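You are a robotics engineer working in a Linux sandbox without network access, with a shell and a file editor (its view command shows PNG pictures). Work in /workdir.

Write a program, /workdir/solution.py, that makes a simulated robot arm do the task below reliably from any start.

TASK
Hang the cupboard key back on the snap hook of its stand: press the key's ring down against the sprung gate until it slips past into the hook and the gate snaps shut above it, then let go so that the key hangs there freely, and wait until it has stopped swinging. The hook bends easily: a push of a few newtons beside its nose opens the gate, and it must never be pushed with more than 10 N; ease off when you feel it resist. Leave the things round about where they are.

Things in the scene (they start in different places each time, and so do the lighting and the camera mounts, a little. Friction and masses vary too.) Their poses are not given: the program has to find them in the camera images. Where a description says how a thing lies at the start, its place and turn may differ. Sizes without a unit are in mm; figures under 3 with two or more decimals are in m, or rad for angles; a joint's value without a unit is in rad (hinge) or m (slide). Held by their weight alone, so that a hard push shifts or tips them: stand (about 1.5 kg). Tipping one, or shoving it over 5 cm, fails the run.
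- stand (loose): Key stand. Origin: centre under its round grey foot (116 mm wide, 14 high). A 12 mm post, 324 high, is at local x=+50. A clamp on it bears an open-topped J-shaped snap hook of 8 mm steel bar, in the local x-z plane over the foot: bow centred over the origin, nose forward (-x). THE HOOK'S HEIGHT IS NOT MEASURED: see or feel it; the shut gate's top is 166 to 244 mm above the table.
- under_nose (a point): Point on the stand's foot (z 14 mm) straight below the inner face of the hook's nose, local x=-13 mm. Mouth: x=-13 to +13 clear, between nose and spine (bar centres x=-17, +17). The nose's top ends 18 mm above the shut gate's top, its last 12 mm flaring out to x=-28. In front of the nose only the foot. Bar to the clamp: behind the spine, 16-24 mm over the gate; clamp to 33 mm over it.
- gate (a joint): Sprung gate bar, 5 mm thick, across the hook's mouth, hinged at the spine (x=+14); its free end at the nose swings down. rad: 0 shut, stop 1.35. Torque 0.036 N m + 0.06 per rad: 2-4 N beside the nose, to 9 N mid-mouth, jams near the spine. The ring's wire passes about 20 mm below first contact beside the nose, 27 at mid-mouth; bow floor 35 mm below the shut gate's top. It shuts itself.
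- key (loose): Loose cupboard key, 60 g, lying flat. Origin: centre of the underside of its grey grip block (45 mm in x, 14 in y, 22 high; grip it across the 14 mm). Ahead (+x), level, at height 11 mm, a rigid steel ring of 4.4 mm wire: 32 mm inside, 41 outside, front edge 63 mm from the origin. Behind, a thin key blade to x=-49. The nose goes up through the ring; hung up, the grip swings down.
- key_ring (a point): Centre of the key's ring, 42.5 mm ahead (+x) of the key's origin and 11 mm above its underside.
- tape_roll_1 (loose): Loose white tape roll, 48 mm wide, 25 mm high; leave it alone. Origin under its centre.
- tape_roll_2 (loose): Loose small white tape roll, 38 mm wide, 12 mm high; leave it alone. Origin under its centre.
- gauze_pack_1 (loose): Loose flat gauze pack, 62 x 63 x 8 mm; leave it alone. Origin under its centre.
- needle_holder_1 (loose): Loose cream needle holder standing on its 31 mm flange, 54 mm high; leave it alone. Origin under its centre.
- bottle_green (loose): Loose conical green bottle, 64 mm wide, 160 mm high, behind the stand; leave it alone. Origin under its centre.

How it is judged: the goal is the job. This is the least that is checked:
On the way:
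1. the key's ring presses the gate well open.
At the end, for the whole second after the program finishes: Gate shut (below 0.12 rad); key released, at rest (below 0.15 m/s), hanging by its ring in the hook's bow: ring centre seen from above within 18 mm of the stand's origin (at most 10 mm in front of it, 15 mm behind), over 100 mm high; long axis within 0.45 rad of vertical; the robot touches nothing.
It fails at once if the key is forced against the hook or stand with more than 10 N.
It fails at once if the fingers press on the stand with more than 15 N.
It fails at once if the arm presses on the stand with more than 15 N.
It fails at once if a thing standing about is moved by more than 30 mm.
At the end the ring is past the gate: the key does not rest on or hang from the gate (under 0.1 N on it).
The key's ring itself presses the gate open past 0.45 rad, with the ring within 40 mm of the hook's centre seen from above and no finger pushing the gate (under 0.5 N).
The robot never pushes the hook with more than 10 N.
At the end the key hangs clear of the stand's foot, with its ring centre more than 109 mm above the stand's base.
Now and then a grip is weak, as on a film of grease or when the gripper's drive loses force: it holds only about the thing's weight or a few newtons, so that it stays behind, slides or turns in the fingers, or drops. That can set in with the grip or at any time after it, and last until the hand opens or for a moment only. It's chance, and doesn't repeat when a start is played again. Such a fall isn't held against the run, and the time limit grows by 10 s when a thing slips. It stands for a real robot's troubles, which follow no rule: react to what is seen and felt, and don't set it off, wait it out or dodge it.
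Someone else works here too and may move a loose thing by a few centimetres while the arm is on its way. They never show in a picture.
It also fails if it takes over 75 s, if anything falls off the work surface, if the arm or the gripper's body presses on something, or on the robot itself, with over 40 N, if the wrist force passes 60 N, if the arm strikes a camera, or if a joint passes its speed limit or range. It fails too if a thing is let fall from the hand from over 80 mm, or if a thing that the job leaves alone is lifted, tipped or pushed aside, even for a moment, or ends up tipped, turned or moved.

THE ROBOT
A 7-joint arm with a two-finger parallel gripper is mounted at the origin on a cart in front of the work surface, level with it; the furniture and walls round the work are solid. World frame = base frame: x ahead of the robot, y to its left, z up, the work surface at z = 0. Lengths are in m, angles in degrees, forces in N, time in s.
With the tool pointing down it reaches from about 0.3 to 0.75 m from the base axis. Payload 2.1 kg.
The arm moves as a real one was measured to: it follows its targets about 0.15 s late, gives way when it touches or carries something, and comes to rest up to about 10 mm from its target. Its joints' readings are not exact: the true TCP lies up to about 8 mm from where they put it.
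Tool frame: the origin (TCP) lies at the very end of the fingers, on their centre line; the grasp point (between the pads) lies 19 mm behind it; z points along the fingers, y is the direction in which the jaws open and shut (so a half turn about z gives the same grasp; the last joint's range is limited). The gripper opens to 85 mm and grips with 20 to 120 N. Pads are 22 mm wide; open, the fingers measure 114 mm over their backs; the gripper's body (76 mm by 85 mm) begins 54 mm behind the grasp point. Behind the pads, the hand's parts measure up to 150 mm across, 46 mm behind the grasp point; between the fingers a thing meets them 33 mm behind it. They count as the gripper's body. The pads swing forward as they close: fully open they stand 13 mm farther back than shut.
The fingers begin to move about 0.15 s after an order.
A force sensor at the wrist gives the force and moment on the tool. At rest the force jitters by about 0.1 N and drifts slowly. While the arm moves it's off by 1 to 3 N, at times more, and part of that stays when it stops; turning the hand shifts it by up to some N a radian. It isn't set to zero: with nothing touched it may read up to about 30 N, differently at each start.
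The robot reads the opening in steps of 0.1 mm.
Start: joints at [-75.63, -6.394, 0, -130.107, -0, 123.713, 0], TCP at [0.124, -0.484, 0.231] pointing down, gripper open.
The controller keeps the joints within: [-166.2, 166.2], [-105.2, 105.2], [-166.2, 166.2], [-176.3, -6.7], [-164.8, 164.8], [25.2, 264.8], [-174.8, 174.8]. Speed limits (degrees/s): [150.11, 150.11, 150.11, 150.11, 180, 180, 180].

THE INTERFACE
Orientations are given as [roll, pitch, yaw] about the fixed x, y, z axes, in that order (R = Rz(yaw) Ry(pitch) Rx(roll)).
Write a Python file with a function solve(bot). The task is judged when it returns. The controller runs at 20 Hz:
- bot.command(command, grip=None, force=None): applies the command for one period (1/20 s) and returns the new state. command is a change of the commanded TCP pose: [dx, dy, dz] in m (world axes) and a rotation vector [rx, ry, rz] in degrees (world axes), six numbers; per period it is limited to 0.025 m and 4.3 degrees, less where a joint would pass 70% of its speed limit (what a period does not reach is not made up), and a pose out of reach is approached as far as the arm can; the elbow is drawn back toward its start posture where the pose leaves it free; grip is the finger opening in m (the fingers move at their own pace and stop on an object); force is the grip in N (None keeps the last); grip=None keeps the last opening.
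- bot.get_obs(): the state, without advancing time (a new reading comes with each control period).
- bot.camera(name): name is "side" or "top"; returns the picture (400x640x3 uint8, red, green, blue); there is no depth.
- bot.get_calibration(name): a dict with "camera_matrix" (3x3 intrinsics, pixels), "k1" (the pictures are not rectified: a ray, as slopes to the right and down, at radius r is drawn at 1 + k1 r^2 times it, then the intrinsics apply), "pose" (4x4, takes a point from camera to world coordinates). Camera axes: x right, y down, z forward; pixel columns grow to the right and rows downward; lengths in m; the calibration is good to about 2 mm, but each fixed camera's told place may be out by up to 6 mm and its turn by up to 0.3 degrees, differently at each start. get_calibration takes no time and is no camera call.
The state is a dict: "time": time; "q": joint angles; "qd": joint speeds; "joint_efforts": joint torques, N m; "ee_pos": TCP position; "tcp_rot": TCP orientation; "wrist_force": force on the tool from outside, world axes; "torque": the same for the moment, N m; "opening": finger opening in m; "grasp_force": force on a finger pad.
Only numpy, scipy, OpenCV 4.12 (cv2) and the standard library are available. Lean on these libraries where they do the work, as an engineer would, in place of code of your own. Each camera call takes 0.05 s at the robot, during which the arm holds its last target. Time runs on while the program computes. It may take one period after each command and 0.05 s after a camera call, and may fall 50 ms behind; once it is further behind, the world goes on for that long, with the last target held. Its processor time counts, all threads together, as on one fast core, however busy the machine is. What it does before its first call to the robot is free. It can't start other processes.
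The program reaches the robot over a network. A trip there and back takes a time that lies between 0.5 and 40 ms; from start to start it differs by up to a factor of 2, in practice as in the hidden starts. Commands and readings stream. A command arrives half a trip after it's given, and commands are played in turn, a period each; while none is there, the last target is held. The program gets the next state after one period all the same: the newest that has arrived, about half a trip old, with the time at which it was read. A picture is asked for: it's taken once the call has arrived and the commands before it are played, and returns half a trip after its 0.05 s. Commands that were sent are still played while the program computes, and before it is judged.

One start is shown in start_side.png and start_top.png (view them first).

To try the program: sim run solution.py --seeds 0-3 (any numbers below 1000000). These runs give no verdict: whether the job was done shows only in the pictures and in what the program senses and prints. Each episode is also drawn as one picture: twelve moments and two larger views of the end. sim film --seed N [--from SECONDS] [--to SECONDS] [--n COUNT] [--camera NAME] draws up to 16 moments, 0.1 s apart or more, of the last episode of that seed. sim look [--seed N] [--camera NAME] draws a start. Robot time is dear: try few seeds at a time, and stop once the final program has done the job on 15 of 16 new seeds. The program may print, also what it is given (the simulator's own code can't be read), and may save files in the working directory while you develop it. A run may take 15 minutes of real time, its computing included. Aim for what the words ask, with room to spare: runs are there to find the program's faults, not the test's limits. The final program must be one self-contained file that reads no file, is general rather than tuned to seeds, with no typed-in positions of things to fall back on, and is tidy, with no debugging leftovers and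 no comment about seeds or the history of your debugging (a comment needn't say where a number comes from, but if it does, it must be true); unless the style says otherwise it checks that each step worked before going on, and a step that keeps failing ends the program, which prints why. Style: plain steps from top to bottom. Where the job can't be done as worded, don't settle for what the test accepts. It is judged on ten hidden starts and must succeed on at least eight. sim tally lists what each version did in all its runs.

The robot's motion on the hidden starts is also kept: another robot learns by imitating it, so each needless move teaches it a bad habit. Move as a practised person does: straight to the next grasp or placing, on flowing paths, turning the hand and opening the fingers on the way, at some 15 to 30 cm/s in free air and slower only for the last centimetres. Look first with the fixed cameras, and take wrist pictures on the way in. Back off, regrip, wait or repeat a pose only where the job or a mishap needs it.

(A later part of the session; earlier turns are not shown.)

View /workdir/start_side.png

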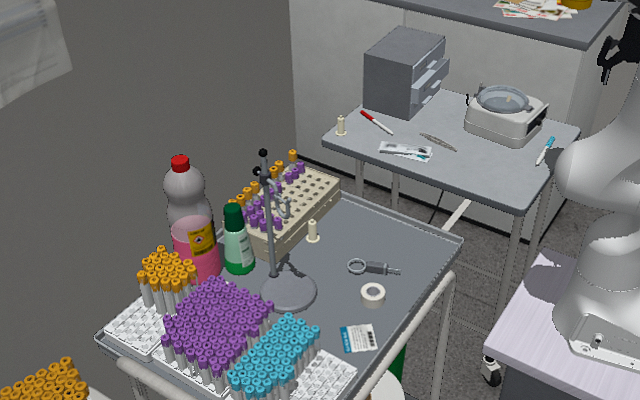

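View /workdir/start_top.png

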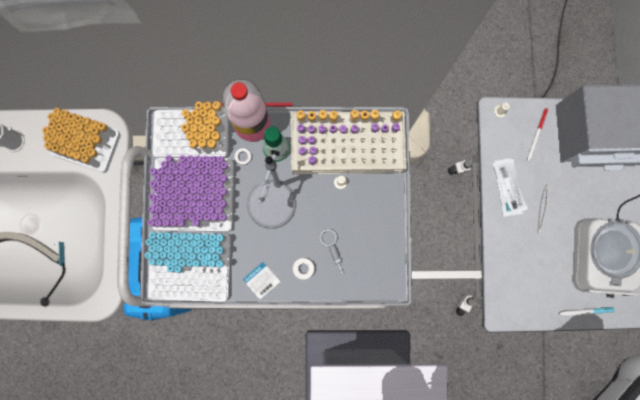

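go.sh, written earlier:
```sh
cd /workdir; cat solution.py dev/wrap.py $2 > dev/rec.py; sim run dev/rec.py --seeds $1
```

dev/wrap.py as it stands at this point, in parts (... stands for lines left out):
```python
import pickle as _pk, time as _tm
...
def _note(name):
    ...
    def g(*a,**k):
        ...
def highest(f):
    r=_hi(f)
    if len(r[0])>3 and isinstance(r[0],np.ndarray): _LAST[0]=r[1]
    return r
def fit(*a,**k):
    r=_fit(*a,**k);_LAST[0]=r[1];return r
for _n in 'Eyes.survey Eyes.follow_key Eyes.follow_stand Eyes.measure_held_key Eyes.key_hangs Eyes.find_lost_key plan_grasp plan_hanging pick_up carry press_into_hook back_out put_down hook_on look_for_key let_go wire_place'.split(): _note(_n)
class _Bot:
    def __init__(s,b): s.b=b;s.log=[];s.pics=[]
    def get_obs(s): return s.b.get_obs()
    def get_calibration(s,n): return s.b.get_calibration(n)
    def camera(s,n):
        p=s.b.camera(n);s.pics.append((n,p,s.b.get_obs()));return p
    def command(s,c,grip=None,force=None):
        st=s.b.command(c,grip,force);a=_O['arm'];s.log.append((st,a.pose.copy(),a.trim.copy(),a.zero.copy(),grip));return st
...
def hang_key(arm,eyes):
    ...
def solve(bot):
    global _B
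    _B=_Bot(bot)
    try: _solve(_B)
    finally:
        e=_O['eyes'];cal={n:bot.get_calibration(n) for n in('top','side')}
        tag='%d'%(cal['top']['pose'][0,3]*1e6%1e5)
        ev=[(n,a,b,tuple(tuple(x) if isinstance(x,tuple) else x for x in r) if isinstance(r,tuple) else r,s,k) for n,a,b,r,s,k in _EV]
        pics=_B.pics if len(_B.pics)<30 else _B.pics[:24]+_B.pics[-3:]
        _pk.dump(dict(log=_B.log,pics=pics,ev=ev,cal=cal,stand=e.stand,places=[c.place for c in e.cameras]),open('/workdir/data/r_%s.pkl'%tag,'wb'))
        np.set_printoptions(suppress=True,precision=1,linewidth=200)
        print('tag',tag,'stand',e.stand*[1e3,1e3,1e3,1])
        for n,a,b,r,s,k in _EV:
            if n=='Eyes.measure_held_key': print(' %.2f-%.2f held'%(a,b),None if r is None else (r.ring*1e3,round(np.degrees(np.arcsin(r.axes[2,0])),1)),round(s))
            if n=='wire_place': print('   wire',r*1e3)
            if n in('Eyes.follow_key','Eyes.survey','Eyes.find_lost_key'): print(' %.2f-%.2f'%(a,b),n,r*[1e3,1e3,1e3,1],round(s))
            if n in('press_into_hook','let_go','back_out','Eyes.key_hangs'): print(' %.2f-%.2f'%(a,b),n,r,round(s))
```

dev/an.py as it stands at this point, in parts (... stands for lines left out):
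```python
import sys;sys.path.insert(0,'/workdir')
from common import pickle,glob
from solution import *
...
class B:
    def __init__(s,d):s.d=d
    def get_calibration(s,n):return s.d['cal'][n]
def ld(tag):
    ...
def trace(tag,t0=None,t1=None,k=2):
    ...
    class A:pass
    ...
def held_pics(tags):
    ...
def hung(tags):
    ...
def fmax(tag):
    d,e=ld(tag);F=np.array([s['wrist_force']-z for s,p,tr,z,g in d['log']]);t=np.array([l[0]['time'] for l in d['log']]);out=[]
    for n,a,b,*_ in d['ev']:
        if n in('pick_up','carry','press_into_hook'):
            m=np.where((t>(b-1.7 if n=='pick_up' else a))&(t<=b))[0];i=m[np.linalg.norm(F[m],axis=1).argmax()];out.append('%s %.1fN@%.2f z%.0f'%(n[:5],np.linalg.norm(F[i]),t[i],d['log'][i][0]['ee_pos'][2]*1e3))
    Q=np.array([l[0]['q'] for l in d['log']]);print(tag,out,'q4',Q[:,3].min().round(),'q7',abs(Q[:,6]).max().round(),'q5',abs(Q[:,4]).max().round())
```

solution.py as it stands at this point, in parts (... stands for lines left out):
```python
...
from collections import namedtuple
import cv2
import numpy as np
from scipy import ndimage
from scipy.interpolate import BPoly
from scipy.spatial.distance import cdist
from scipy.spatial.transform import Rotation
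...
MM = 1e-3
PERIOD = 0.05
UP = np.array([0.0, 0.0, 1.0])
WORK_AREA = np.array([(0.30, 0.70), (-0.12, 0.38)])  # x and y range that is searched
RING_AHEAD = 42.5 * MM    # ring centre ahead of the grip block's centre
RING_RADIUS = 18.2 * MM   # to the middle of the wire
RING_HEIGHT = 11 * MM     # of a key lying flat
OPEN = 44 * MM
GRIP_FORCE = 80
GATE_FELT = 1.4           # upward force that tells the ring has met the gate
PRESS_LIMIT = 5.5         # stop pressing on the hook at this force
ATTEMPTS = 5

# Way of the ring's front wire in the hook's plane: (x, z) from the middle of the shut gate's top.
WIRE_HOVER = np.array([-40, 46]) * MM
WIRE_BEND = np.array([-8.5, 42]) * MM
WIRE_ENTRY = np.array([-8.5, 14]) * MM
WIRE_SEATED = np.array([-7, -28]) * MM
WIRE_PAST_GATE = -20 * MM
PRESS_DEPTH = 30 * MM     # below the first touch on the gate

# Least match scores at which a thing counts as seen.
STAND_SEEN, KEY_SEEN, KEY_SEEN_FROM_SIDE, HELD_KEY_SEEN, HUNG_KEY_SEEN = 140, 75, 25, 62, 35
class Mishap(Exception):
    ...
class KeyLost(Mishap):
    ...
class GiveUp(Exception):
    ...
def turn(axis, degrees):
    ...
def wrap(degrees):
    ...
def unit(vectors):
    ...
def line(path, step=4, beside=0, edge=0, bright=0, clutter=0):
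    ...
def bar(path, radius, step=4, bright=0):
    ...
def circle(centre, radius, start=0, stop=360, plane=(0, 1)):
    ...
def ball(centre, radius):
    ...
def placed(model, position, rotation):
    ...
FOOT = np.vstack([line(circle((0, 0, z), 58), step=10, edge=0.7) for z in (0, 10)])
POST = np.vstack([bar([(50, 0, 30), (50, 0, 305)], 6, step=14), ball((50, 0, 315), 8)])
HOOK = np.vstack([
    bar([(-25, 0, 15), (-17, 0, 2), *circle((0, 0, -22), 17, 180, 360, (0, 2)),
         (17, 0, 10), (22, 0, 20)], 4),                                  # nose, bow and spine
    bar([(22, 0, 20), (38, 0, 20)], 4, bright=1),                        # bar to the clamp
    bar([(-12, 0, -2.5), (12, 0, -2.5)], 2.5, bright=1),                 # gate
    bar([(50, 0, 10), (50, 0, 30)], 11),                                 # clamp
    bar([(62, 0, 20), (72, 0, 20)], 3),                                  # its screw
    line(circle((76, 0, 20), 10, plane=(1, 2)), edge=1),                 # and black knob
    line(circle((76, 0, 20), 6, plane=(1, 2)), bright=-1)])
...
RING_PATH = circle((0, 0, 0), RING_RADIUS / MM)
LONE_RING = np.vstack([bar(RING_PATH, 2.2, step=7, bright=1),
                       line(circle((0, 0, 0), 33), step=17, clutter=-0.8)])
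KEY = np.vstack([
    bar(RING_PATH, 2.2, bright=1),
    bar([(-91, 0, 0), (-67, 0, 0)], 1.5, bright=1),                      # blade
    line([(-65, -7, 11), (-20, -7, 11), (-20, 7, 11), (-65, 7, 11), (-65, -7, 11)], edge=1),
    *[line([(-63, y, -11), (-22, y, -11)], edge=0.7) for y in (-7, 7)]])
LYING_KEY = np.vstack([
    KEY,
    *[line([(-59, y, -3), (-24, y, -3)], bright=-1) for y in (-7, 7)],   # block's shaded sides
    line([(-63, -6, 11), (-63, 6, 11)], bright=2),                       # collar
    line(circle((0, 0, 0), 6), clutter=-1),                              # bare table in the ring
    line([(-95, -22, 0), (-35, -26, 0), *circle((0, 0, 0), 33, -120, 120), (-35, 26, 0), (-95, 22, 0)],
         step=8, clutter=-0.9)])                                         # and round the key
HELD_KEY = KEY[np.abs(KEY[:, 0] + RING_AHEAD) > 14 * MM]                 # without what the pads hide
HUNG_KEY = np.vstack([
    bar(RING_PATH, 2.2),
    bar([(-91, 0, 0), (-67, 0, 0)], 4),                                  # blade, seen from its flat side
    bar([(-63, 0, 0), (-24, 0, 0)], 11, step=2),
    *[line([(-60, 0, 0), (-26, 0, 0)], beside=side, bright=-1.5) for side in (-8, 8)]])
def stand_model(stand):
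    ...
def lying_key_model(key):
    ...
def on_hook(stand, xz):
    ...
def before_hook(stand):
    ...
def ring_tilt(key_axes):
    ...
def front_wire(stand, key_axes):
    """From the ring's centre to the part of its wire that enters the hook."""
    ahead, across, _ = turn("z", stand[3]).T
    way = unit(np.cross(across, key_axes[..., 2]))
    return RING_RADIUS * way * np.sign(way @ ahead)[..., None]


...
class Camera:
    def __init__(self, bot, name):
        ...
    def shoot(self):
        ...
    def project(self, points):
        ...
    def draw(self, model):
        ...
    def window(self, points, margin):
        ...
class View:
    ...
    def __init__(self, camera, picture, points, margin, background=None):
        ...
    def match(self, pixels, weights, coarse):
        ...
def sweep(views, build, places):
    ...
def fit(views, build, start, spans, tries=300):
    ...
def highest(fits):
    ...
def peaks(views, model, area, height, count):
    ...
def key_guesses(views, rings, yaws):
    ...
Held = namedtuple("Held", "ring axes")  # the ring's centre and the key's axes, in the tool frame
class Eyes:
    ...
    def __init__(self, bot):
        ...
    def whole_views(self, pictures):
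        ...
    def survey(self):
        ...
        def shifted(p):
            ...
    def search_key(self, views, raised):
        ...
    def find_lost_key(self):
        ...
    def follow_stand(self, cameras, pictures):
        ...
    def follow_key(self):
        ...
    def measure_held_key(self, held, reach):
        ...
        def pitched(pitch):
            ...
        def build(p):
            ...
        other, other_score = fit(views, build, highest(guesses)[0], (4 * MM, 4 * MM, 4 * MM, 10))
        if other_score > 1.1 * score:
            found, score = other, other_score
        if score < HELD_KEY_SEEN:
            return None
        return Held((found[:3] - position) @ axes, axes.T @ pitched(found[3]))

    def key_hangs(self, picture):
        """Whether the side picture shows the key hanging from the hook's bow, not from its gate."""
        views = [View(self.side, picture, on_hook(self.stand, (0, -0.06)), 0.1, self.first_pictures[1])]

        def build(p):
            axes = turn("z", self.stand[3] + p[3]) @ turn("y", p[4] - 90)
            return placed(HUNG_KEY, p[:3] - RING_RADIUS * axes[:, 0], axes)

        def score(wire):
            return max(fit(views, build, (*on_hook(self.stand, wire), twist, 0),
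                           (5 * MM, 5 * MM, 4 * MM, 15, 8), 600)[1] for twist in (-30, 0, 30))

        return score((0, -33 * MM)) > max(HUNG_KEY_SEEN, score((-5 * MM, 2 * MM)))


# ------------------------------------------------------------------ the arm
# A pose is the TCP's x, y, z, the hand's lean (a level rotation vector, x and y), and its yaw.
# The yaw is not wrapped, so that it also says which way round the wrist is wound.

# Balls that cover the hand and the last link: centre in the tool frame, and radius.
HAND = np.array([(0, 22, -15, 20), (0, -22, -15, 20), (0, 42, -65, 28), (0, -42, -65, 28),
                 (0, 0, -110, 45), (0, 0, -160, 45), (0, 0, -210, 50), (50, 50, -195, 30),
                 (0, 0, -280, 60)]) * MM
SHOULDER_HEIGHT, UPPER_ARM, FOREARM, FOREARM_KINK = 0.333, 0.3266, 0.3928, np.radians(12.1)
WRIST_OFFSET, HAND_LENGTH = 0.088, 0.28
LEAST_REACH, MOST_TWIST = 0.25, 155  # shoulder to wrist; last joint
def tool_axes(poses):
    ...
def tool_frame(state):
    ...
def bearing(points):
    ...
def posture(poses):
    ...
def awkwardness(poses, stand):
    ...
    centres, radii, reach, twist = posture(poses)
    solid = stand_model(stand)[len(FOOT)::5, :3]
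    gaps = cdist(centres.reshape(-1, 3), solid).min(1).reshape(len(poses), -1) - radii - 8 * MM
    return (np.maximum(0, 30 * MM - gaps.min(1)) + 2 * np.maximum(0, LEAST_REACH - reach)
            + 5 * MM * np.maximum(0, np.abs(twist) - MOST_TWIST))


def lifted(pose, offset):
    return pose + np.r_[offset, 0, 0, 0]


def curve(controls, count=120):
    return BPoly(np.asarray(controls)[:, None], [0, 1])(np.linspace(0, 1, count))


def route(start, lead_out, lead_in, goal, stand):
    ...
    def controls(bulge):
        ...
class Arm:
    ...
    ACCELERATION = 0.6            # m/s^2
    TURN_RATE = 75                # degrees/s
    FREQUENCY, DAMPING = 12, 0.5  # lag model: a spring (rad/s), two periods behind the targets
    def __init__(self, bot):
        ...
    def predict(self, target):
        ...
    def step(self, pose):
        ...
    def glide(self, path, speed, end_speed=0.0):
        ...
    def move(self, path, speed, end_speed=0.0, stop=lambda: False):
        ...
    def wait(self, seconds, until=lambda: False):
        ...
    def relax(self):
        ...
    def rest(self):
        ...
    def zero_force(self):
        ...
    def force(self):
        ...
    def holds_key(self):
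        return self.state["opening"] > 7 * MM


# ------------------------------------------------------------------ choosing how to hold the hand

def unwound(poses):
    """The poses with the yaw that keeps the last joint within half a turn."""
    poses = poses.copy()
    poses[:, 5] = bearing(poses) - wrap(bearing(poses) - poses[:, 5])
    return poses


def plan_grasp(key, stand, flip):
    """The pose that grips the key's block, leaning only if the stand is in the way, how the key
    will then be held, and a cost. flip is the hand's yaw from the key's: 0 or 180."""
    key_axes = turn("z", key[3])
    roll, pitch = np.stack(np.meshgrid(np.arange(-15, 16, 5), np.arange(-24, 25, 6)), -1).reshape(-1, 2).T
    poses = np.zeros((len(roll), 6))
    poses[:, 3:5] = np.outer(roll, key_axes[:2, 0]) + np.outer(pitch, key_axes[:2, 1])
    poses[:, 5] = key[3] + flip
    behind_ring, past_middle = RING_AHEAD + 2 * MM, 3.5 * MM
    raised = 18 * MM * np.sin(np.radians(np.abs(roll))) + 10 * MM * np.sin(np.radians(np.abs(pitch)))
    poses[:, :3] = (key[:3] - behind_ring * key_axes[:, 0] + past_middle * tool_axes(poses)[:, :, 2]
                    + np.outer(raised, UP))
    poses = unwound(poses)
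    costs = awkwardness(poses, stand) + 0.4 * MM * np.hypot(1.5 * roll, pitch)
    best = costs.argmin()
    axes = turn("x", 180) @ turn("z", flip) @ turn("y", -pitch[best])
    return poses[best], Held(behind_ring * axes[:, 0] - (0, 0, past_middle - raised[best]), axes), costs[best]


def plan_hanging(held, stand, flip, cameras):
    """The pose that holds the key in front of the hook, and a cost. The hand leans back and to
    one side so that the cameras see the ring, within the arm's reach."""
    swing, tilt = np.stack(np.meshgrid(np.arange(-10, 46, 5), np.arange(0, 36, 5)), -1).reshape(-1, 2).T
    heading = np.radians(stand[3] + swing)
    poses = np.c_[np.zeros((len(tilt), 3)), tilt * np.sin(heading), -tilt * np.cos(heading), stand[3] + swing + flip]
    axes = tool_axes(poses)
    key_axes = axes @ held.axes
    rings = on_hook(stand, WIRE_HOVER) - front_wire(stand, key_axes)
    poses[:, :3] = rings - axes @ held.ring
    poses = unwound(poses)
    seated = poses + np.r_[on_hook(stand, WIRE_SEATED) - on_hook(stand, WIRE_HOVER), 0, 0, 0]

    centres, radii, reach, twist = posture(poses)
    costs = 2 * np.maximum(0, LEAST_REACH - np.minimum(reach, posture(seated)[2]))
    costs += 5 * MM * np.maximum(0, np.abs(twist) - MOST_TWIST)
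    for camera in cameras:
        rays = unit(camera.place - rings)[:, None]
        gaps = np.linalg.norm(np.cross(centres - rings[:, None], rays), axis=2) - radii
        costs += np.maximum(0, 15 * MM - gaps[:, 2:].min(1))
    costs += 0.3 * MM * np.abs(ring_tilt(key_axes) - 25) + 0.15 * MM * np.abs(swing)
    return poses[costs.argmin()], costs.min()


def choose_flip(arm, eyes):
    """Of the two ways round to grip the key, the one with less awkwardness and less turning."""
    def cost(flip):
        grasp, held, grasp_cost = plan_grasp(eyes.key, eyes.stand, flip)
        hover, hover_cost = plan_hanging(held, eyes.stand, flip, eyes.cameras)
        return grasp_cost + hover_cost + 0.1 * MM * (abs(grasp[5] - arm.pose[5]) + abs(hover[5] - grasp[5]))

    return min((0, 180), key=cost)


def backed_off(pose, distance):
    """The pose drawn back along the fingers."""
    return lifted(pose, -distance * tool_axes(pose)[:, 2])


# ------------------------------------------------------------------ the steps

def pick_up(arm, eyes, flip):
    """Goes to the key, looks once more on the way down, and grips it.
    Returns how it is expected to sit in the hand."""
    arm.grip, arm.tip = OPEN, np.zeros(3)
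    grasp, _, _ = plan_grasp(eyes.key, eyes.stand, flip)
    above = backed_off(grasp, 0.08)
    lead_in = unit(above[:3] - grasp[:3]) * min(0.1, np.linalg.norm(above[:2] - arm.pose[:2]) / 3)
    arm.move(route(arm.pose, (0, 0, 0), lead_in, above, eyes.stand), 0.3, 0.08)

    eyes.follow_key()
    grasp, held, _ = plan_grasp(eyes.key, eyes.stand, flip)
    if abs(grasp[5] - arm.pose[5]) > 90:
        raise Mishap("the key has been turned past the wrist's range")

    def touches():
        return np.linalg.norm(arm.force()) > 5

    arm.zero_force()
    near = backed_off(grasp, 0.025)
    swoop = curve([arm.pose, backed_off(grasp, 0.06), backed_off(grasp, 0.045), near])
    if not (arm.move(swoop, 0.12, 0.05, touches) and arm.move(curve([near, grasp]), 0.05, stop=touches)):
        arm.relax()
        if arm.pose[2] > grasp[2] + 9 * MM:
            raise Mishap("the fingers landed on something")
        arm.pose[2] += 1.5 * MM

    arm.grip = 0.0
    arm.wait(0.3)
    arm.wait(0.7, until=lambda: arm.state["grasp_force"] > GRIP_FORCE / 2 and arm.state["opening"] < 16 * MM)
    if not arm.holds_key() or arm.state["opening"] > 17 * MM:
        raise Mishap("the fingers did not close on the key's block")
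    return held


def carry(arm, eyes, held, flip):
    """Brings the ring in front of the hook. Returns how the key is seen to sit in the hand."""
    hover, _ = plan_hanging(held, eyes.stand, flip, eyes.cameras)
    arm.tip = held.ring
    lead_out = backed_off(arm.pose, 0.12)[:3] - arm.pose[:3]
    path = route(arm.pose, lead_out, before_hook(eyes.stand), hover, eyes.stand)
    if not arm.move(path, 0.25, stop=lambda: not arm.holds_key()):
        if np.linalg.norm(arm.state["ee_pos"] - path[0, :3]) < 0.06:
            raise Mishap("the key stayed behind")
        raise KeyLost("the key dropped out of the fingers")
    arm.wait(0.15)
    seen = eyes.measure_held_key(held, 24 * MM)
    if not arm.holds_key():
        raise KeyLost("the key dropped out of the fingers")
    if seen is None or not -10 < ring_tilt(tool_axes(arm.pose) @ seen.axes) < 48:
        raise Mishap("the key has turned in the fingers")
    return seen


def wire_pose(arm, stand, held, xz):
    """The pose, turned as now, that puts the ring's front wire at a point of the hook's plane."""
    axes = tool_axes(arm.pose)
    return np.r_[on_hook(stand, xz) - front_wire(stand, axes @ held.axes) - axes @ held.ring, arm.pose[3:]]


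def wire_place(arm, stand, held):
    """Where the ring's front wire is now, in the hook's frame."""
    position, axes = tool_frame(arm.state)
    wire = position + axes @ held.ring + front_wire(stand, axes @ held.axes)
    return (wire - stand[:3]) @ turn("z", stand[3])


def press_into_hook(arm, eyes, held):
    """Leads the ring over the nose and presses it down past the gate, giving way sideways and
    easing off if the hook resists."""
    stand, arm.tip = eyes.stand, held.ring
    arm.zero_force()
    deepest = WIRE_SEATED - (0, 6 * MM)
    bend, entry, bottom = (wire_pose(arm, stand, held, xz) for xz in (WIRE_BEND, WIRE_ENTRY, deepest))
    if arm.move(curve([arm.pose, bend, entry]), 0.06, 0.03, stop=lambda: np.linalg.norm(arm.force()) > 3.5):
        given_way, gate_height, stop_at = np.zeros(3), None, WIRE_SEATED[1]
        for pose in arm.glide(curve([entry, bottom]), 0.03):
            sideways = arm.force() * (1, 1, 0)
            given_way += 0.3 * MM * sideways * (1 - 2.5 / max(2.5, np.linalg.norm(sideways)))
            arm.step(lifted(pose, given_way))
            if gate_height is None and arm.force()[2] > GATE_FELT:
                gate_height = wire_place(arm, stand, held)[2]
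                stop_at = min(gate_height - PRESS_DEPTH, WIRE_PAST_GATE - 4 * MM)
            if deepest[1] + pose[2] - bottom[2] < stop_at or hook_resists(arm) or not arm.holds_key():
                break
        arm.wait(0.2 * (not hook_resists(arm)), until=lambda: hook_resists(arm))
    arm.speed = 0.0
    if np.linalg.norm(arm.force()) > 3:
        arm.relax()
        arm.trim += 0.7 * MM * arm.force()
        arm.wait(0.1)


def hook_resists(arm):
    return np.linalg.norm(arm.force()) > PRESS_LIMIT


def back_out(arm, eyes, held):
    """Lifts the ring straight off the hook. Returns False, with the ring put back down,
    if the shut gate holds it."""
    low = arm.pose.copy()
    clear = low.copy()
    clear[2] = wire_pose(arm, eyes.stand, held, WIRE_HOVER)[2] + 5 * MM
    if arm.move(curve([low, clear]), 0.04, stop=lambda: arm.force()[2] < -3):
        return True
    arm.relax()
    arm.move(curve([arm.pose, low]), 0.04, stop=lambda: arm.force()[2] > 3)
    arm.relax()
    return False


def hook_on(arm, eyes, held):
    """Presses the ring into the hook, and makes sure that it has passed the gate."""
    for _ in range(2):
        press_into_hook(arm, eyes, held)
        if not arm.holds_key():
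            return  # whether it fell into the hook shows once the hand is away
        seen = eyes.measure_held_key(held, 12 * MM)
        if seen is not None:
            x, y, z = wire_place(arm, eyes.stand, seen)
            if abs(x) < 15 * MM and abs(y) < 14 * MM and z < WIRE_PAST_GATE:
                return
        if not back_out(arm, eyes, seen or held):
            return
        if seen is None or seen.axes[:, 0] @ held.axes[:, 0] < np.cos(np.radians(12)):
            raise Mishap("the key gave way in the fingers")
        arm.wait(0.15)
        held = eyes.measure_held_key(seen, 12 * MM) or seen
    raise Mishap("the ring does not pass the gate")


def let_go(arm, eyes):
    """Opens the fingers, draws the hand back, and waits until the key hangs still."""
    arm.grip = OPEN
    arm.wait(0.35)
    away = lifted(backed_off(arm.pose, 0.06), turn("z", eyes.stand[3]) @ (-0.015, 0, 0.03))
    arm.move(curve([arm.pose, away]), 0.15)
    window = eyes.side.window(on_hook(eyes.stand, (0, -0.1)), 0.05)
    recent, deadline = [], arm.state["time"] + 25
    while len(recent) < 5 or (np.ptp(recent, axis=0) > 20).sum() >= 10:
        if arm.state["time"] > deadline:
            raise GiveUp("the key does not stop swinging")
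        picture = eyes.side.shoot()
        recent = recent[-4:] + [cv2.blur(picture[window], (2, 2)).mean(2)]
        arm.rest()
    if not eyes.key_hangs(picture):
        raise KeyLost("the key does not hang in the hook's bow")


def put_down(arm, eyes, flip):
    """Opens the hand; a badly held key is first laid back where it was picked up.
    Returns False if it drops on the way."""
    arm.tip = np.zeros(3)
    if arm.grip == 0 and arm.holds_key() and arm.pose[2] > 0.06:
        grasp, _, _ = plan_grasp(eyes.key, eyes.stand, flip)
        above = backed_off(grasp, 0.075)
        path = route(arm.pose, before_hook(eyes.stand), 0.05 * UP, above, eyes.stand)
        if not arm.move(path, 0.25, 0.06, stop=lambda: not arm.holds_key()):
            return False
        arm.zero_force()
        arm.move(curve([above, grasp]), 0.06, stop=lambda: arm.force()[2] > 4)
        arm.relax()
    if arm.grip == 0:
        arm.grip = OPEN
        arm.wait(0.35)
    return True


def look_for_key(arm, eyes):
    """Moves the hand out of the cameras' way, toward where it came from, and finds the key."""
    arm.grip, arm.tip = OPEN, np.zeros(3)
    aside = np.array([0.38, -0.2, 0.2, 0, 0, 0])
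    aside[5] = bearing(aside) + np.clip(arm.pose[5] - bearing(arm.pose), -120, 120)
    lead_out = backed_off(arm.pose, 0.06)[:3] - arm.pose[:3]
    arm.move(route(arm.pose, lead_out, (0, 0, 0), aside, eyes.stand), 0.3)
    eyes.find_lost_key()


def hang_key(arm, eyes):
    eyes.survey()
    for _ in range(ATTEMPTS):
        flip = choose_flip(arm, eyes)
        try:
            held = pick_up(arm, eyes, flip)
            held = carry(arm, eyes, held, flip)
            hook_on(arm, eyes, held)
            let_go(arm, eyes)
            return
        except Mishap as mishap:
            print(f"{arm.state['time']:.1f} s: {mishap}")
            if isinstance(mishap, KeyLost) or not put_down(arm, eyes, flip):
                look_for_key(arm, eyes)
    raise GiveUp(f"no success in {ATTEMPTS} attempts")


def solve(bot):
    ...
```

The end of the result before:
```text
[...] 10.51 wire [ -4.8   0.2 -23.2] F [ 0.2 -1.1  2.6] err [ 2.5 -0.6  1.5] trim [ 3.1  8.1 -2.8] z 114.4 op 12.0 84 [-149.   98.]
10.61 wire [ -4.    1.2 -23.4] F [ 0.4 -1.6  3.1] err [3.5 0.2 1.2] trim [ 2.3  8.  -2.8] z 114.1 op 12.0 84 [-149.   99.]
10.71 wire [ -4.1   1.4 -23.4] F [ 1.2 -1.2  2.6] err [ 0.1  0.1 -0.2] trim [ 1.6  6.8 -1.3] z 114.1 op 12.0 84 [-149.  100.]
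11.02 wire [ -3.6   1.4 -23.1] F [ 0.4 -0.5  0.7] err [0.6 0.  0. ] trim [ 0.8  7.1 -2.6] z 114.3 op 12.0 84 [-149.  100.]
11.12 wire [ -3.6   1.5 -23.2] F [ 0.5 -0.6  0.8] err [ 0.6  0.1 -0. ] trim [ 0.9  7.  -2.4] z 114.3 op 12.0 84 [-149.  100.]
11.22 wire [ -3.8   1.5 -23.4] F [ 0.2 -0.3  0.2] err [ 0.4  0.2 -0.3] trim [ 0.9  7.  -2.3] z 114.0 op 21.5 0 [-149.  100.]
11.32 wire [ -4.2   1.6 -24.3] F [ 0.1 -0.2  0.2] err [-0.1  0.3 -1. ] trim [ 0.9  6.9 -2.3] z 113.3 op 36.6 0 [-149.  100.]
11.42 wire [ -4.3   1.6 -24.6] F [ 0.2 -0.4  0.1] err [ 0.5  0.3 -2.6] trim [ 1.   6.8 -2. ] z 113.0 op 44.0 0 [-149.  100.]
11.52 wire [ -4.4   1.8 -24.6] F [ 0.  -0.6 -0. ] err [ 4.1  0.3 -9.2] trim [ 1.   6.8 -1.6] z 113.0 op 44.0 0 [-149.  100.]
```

```bash
cd /workdir; python3 - <<'E'
s=open('solution.py').read()
def rep(a,b):
    global s
    assert s.count(a)==1,(s.count(a),a); s=s.replace(a,b)
def between(a,b,new):
    global s
    i=s.index(a);j=s.index(b,i) if b else len(s);s=s[:i]+new+s[j:]
rep("[-8.5, 42]","[-10, 42]");rep("[-8.5, 14]","[-10, 14]");rep("[-7, -28]","[-8, -28]")
rep("RING_AHEAD + 2 * MM, 3.5 * MM","RING_AHEAD + 2 * MM, 2.5 * MM")
rep('''    ahead, across, _ = turn("z", stand[3]).T
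    way = unit(np.cross(across, key_axes[..., 2]))
    return RING_RADIUS * way * np.sign(way @ ahead)[..., None]
''','''    way = unit(np.cross(turn("z", stand[3])[:, 1], key_axes[..., 2]))
    return RING_RADIUS * way * np.sign((way * key_axes[..., 0]).sum(-1, keepdims=True))
''')
rep('''        return grasp_cost + hover_cost + 0.1 * MM * (abs(grasp[5] - arm.pose[5]) + abs(hover[5] - grasp[5]))
''','''        turning = 0.4 * abs(grasp[5] - arm.pose[5]) + abs(hover[5] - grasp[5])  # the way there takes time anyway
        return grasp_cost + hover_cost + 0.1 * MM * turning
''')
between("    def key_hangs","# ------------------------------------------------------------------ the arm",'''    def hanging_wire(self, picture):
        """Where in the hook's plane the side picture shows the key to hang, in the bow or from
        the gate; None if it hangs from neither."""
        views = [View(self.side, picture, on_hook(self.stand, (0, -0.06)), 0.1, self.first_pictures[1])]

        def build(p):
            axes = turn("z", self.stand[3] + p[2]) @ turn("y", p[3] - 90)
            return placed(HUNG_KEY, on_hook(self.stand, p) - RING_RADIUS * axes[:, 0], axes)

        found, score = highest(fit(views, build, (0, z, twist, 0), (reach, 4 * MM, 15, 8), 500)
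                               for z, reach in ((-33 * MM, 5 * MM), (2 * MM, 11 * MM)) for twist in (-30, 0, 30))
        return found[:2] if score > HUNG_KEY_SEEN else None


''')
rep('''        return self.state["opening"] > 7 * MM
''','''        return self.state["opening"] > 7 * MM

    def grips_firmly(self):
        return self.holds_key() and self.state["grasp_force"] > GRIP_FORCE / 2
''')
rep('''def choose_flip(''','''def plan_side_grasp(block, stand, yaw_now):
    """The pose that grips the block of a hanging key, with the hand leaning far over."""
    swing, tilt, flip = np.stack(np.meshgrid(np.arange(-60, 81, 10), (50, 60, 70), (0, 180)), -1).reshape(-1, 3).T
    poses = leaning(stand[3] + swing, tilt, flip)
    poses[:, :3] = block + 6 * MM * tool_axes(poses)[:, :, 2]
    poses = unwound(poses)
    costs = (awkwardness(poses, stand) + awkwardness(backed_off(poses, 0.05), stand)
             + 0.15 * MM * np.abs(swing) + 0.05 * MM * np.abs(poses[:, 5] - yaw_now))
    return poses[costs.argmin()]


def choose_flip(''')
rep('''    heading = np.radians(stand[3] + swing)
    poses = np.c_[np.zeros((len(tilt), 3)), tilt * np.sin(heading), -tilt * np.cos(heading), stand[3] + swing + flip]
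''','''    poses = leaning(stand[3] + swing, tilt, flip)
''')
rep('''def plan_grasp(''','''def leaning(headings, tilts, flips):
    """Poses at the origin with the fingers tilted toward a heading and the jaws level."""
    angles = np.radians(headings)
    return np.c_[np.zeros((len(tilts), 3)), tilts * np.sin(angles), -tilts * np.cos(angles), headings + flips]


def plan_grasp(''')
rep('''def backed_off(pose, distance):
    """The pose drawn back along the fingers."""
    return lifted(pose, -distance * tool_axes(pose)[:, 2])


''','')
rep('''def lifted(pose, offset):
    return pose + np.r_[offset, 0, 0, 0]
''','''def moved_by(poses, offsets):
    return np.concatenate([poses[..., :3] + offsets, poses[..., 3:]], -1)


def backward(poses):
    """The direction from the fingertips to the wrist."""
    return -tool_axes(poses)[..., 2]


def backed_off(poses, distance):
    return moved_by(poses, distance * backward(poses))
''')
s=s.replace("lifted(","moved_by(")
rep("seated = poses + np.r_[on_hook(stand, WIRE_SEATED) - on_hook(stand, WIRE_HOVER), 0, 0, 0]","seated = moved_by(poses, on_hook(stand, WIRE_SEATED) - on_hook(stand, WIRE_HOVER))")
rep("lead_in = unit(above[:3] - grasp[:3]) *","lead_in = backward(grasp) *")
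rep('''    lead_out = backed_off(arm.pose, 0.12)[:3] - arm.pose[:3]
    path = route(arm.pose, lead_out, before''','''    path = route(arm.pose, 0.12 * backward(arm.pose), before''')
rep('''    lead_out = backed_off(arm.pose, 0.06)[:3] - arm.pose[:3]
    arm.move(route(arm.pose, lead_out,''','''    arm.move(route(arm.pose, 0.06 * backward(arm.pose),''')
rep('''    arm.grip = 0.0
    arm.wait(0.3)
    arm.wait(0.7, until=lambda: arm.state["grasp_force"] > GRIP_FORCE / 2 and arm.state["opening"] < 16 * MM)
    if not''','''    close_fingers(arm)
    if not''')
rep('''def pick_up(''','''def close_fingers(arm):
    arm.grip = 0.0
    arm.wait(0.3)
    arm.wait(0.4, until=lambda: arm.grips_firmly() and arm.state["opening"] < 16 * MM)


def pick_up(''')
between("    arm.wait(0.15)\n    seen = eyes.measure_held_key(held, 24","def wire_pose",'''    return sight_key(arm, eyes, held, 24 * MM)


def sight_key(arm, eyes, held, reach):
    """Measures the key in the hand, and checks that it is held well enough to be hooked on."""
    arm.wait(0.15)
    seen = eyes.measure_held_key(held, reach)
    arm.wait(PERIOD)
    if not arm.holds_key():
        raise KeyLost("the key dropped out of the fingers")
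    if not arm.grips_firmly():
        raise Mishap("the grip has gone weak")
    if seen is None or not -10 < ring_tilt(tool_axes(arm.pose) @ seen.axes) < 48:
        raise Mishap("the key has turned in the fingers")
    return seen


''')
between("def press_into_hook","def back_out",'''def lead_over_nose(arm, stand, held):
    """Lowers the ring round the nose to just above the gate. Returns whether nothing interfered."""
    arm.tip = held.ring
    arm.zero_force()
    path = curve([arm.pose, wire_pose(arm, stand, held, WIRE_BEND), wire_pose(arm, stand, held, WIRE_ENTRY)])
    return arm.move(path, 0.06, 0.03, stop=lambda: np.linalg.norm(arm.force()) > 3.5 or not arm.grips_firmly())


def press_past_gate(arm, stand, held):
    """Presses the ring down past the gate, giving way sideways and stopping if the hook resists."""
    def trouble():
        return np.linalg.norm(arm.force()) > PRESS_LIMIT or not arm.grips_firmly()

    deepest = WIRE_SEATED - (0, 6 * MM)
    bottom = wire_pose(arm, stand, held, deepest)
    given_way, gate_felt, stop_at = np.zeros(3), False, WIRE_SEATED[1]
    for pose in arm.glide(curve([arm.pose, np.r_[bottom[:2], arm.pose[2] - 0.01, bottom[3:]], bottom]), 0.03):
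        sideways = arm.force() * (1, 1, 0)
        given_way += 0.3 * MM * sideways * (1 - 2.5 / max(2.5, np.linalg.norm(sideways)))
        arm.step(moved_by(pose, given_way))
        if trouble():
            break
        if not gate_felt and arm.force()[2] > GATE_FELT:
            gate_felt = True
            stop_at = min(wire_place(arm, stand, held)[2] - PRESS_DEPTH, WIRE_PAST_GATE - 2 * MM)
        if deepest[1] + pose[2] - bottom[2] < stop_at:
            break
    arm.speed = 0.0
    if not trouble():
        arm.wait(0.2, until=trouble)


def ease_off(arm):
    if np.linalg.norm(arm.force()) > 3:
        arm.relax()
        arm.trim += 0.7 * MM * arm.force()
        arm.wait(0.1)


''')
rep("    clear[2] = wire_pose(arm, eyes.stand, held, WIRE_HOVER)[2] + 5 * MM\n","    clear[2] = max(low[2] + MM, wire_pose(arm, eyes.stand, held, WIRE_HOVER)[2])\n")
between("def hook_on","def put_down",'''def hook_on(arm, eyes, held):
    """Presses the ring into the hook, and makes sure that it has passed the gate."""
    for _ in range(3):
        if lead_over_nose(arm, eyes.stand, held):
            press_past_gate(arm, eyes.stand, held)
        ease_off(arm)
        seen = eyes.measure_held_key(held, 12 * MM)
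        if seen is not None:
            held = seen
            x, y, z = wire_place(arm, eyes.stand, held)
            if abs(x) < 15 * MM and abs(y) < 14 * MM and z < WIRE_PAST_GATE:
                return
        if not arm.holds_key() or not back_out(arm, eyes, held) or not arm.holds_key():
            return  # the key is caught in the hook or has dropped: that shows once the hand is away
        held = sight_key(arm, eyes, held, 16 * MM)
    raise Mishap("the ring does not pass the gate")


def let_go(arm, eyes):
    """Opens the fingers, draws the hand back, and waits until the key hangs still.
    Returns where its wire lies in the hook's plane."""
    arm.grip = OPEN
    arm.wait(0.35)
    away = moved_by(backed_off(arm.pose, 0.06), turn("z", eyes.stand[3]) @ (-0.015, 0, 0.03))
    arm.move(curve([arm.pose, away]), 0.15)
    window = eyes.side.window(on_hook(eyes.stand, (0, -0.09)), 0.05)
    recent, deadline = [], arm.state["time"] + 25
    while len(recent) < 5 or (np.ptp(recent, axis=0) > 20).sum() >= 10:
        if arm.state["time"] > deadline:
            raise GiveUp("the key does not stop swinging")
        picture = eyes.side.shoot()
        recent = recent[-4:] + [cv2.blur(picture[window], (2, 2)).mean(2)]
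        arm.rest()
    wire = eyes.hanging_wire(picture)
    if wire is None:
        raise KeyLost("the key does not hang on the hook")
    return wire


def pull_past_gate(arm, eyes, wire):
    """Grips a key that has dropped onto the shut gate by its block, and pulls it through."""
    stand, arm.tip = eyes.stand, np.zeros(3)
    ring = on_hook(stand, wire) - RING_RADIUS * UP
    grasp = plan_side_grasp(ring - RING_AHEAD * UP, stand, arm.pose[5])
    near = backed_off(grasp, 0.05)
    arm.move(route(arm.pose, before_hook(stand), 0.03 * backward(grasp), near, stand), 0.2, 0.05)
    arm.zero_force()
    if arm.move(curve([near, grasp]), 0.05, stop=lambda: np.linalg.norm(arm.force()) > 5):
        arm.wait(0.2)
        arm.zero_force()
        close_fingers(arm)
        position, axes = tool_frame(arm.state)
        held = Held((ring - position) @ axes, axes.T @ turn("z", stand[3]) @ turn("y", -90))
        arm.tip = held.ring
        arm.relax()
        press_past_gate(arm, stand, held)
    ease_off(arm)


''')
rep('''            let_go(arm, eyes)
            return
''','''            wire = let_go(arm, eyes)
            if wire[1] > WIRE_PAST_GATE:
                print(f"{arm.state['time']:.1f} s: the key hangs from the gate")
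                pull_past_gate(arm, eyes, wire)
                if let_go(arm, eyes)[1] > WIRE_PAST_GATE:
                    raise GiveUp("the key still hangs from the gate")
            return
''')
open('solution.py','w').write(s)
w=open('dev/wrap.py').read()
w=w.replace("Eyes.key_hangs","Eyes.hanging_wire").replace("carry press_into_hook","carry lead_over_nose press_past_gate pull_past_gate").replace("'press_into_hook'","'press_past_gate','pull_past_gate','put_down','look_for_key'").replace("print(' %.2f-%.2f'%(a,b),n,r,round(s))","print(' %.2f-%.2f'%(a,b),n,r*1e3 if isinstance(r,np.ndarray) else r,round(s))")
w=w.replace("        st=s.b.command(c,grip,force);","        grip=_inject(s,grip)\n        st=s.b.command(c,grip,force);").replace("_O={}","_O={}\ndef _inject(b,g): return g")
w=w.replace("        print('tag'","        print('weak',[round(l[0]['time'],2) for l in _B.log if l[4]==0 and .009<l[0]['opening']<.0142 and l[0]['grasp_force']<30][::3])\n        print('tag'")
open('dev/wrap.py','w').write(w)
a=open('dev/an.py').read().replace("'press_into_hook'","'press_past_gate','lead_over_nose','pull_past_gate'");open('dev/an.py','w').write(a)
E
cat > dev/inj.py <<'E'

# fault injection for testing the recoveries: mode chosen by the camera's told place
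_I={'on':None,'done':False}
def _inject(b,g):
    if 'mode' not in _I:
        tag=int(b.get_calibration('top')['pose'][0,3]*1e6%1e5);_I['mode']=MODES.get(tag,DEFAULT);print('inject',_I['mode'])
    if g!=0:
        if _I['on'] is not None:_I['done']=True
        return g
    if _I['done']: return g
    when,val,width,dur=_I['mode'];st=b.get_obs();names=[e[0] for e in _EV]
    if _I['on'] is None:
        if when=='z' and 'pick_up' in names and st['ee_pos'][2]>val: _I['on']=st['time']
        if when=='gate' and 'lead_over_nose' in names and st['time']>[e[2] for e in _EV if e[0]=='lead_over_nose'][0]+val: _I['on']=st['time']
        if _I['on'] is not None: print('injected at',_I['on'])
    if _I['on'] is not None:
        if st['time']<_I['on']+dur: return width
        _I['done']=True
    return g
E
(cat dev/inj.py; echo "MODES={47124:('gate',.2,.02,.5),66293:('z',.15,.02,.3),42280:('gate',.1,.0139,99),46043:('z',.12,.02,.3)};DEFAULT=None") > dev/i1.py
bash dev/go.sh 12-15 dev/i1.py | tee dev/last.txt
```

```text
seed 12: ran (16.33 s, 1.19 s of it while the program computed)
  peaks (forces smoothed over 0.04 s; joint_speed as a share of its limit): {'wrist_N': 6.51, 'joint_speed': 0.34}
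  printed:
    inject ('gate', 0.2, 0.02, 0.5)
    injected at 8.7917
    12.2 s: the key does not hang on the hook
    Stopped: the key cannot be seen on the table.
    weak [9.55]
    tag 47124 stand [501.5 273.  192.2 -14.1]
     0.00-0.82 Eyes.survey [502.8 152.7  11.  349.5] 170
     3.88-4.00 Eyes.follow_key [502.8 152.7  11.  349.5] 79
     7.25-7.54 held (array([43.6, -1.4, -6.3]), np.float64(0.0)) 127
     8.54-8.99 press_past_gate None 127
     8.99-9.15 held None 54
     9.15-10.35 back_out True 54
     12.24-12.24 Eyes.hanging_wire None 32
seed 13: ran (11.5 s, 1.26 s of it while the program computed)
  peaks (forces smoothed over 0.04 s; joint_speed as a share of its limit): {'wrist_N': 7.74, 'joint_speed': 0.42}; upsets: ['key was moved 32 mm at 3.0 s']
  printed:
    inject ('z', 0.15, 0.02, 0.3)
    injected at 6.9833
    7.6 s: the key dropped out of the fingers
    Stopped: the key cannot be seen on the table.
    weak [7.53]
    tag 66293 stand [488.8 242.6 170.9 -10.1]
     0.00-1.06 Eyes.survey [423.2  66.7  11.  218.7] 153
     3.91-4.03 Eyes.follow_key [405.   39.5  11.  218. ] 50
seed 14: ran (33.32 s, 1.11 s of it while the program computed)
  peaks (forces smoothed over 0.04 s; joint_speed as a share of its limit): {'wrist_N': 4.71, 'joint_speed': 0.4}
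  printed:
    inject ('gate', 0.1, 0.0139, 99)
    injected at 8.175
    9.9 s: the grip has gone weak
    The key hangs still on the hook.
    weak []
    tag 42280 stand [469.5 134.5 175.4   7. ]
     0.00-0.83 Eyes.survey [510.1  -6.4  11.  357.3] 137
     3.43-3.56 Eyes.follow_key [510.1  -6.4  11.  357.3] 45
     6.86-7.12 held (array([44.2, -5.7, -5.4]), np.float64(0.0)) 67
     8.07-8.38 press_past_gate None 67
     8.38-8.53 held (array([45. , -4.6, -8.4]), np.float64(0.0)) 74
       wire [-6.  -2.5 10.6]
     8.53-9.53 back_out True 74
     9.68-9.88 held (array([43.2, -5.5,  0.4]), np.float64(19.9)) 78
     9.93-12.82 put_down True 78
     13.47-13.55 Eyes.follow_key [508.8  -0.3  11.  361.1] 57
     16.85-17.09 held (array([43.5, -5.9, -5.7]), np.float64(-0.0)) 67
       wire [-6.  -0.   1.3]
     18.09-19.74 press_past_gate None 67
     19.74-19.96 held (array([ 43.4,  -4.3, -11.2]), np.float64(-0.0)) 81
       wire [ -8.6  -1.6 -24.9]
     31.96-31.96 Eyes.hanging_wire [  0.3 -34.2] 74
     19.96-31.96 let_go [  0.3 -34.2] 74
seed 15: ran (31.64 s, 1.02 s of it while the program computed)
  peaks (forces smoothed over 0.04 s; joint_speed as a share of its limit): {'wrist_N': 5.22, 'joint_speed': 0.5}
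  printed:
    inject ('z', 0.12, 0.02, 0.3)
    injected at 6.4
    7.0 s: the key dropped out of the fingers
    The key hangs still on the hook.
    weak [5.5]
    tag 46043 stand [535.4 258.8 209.3 -20.9]
     0.00-0.92 Eyes.survey [423.7 187.   11.  107.7] 153
     3.92-4.00 Eyes.follow_key [423.7 187.   11.  107.7] 86
     9.20-9.58 Eyes.find_lost_key [396.9 231.7  11.1  41.7] 141
     7.00-9.58 look_for_key None 141
     11.53-11.62 Eyes.follow_key [396.9 231.7  11.1  41.7] 66
     14.92-15.14 held (array([41.7, -1.5, -6.4]), np.float64(-0.0)) 120
       wire [-5.6  1.7  4.4]
     16.14-17.69 press_past_gate None 120
     17.69-17.87 held (array([41.4, -1.1, -4.8]), np.float64(-0.0)) 123
       wire [ -6.1  -2.9 -30.5]
     30.31-30.31 Eyes.hanging_wire [  0.3 -32. ] 67
     17.87-30.31 let_go [  0.3 -32. ] 67
seed 12 drawn, picture: /workdir/pics/film_36_12.png
seed 13 drawn, picture: /workdir/pics/film_36_13.png
seed 14 drawn, picture: /workdir/pics/film_36_14.png
seed 15 drawn, picture: /workdir/pics/film_36_15.png
4 run
```

View /workdir/pics/film_36_12.png

```bash
cd /workdir/dev; python3 -c "
from an import *
held_pics([42280]);z=cv2.imread('../pics/z.png')
T=[]
for t in(47124,66293):
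    d,e=ld(t);T+=[d['pics'][-2][1][100:300,210:430],d['pics'][-1][1][140:340,220:440]]
r=cv2.resize(np.hstack(T)[:,:,::-1],(1920,436*1),interpolation=cv2.INTER_CUBIC)
d,e=ld(47124);P=[p[1] for p in d['pics'] if p[0]=='side'];p=e.side.project(on_hook(e.stand,(0,-.03))[None])[0][0].astype(int)-40
r2=np.hstack([cv2.resize(im[p[1]:p[1]+80,p[0]:p[0]+80,::-1],None,fx=6,fy=6,interpolation=cv2.INTER_CUBIC) for im in (P[3],P[4],P[-2],P[-1])])
cv2.imwrite('../pics/z.png',np.vstack([z,r,r2]))"
```

View /workdir/pics/z.png

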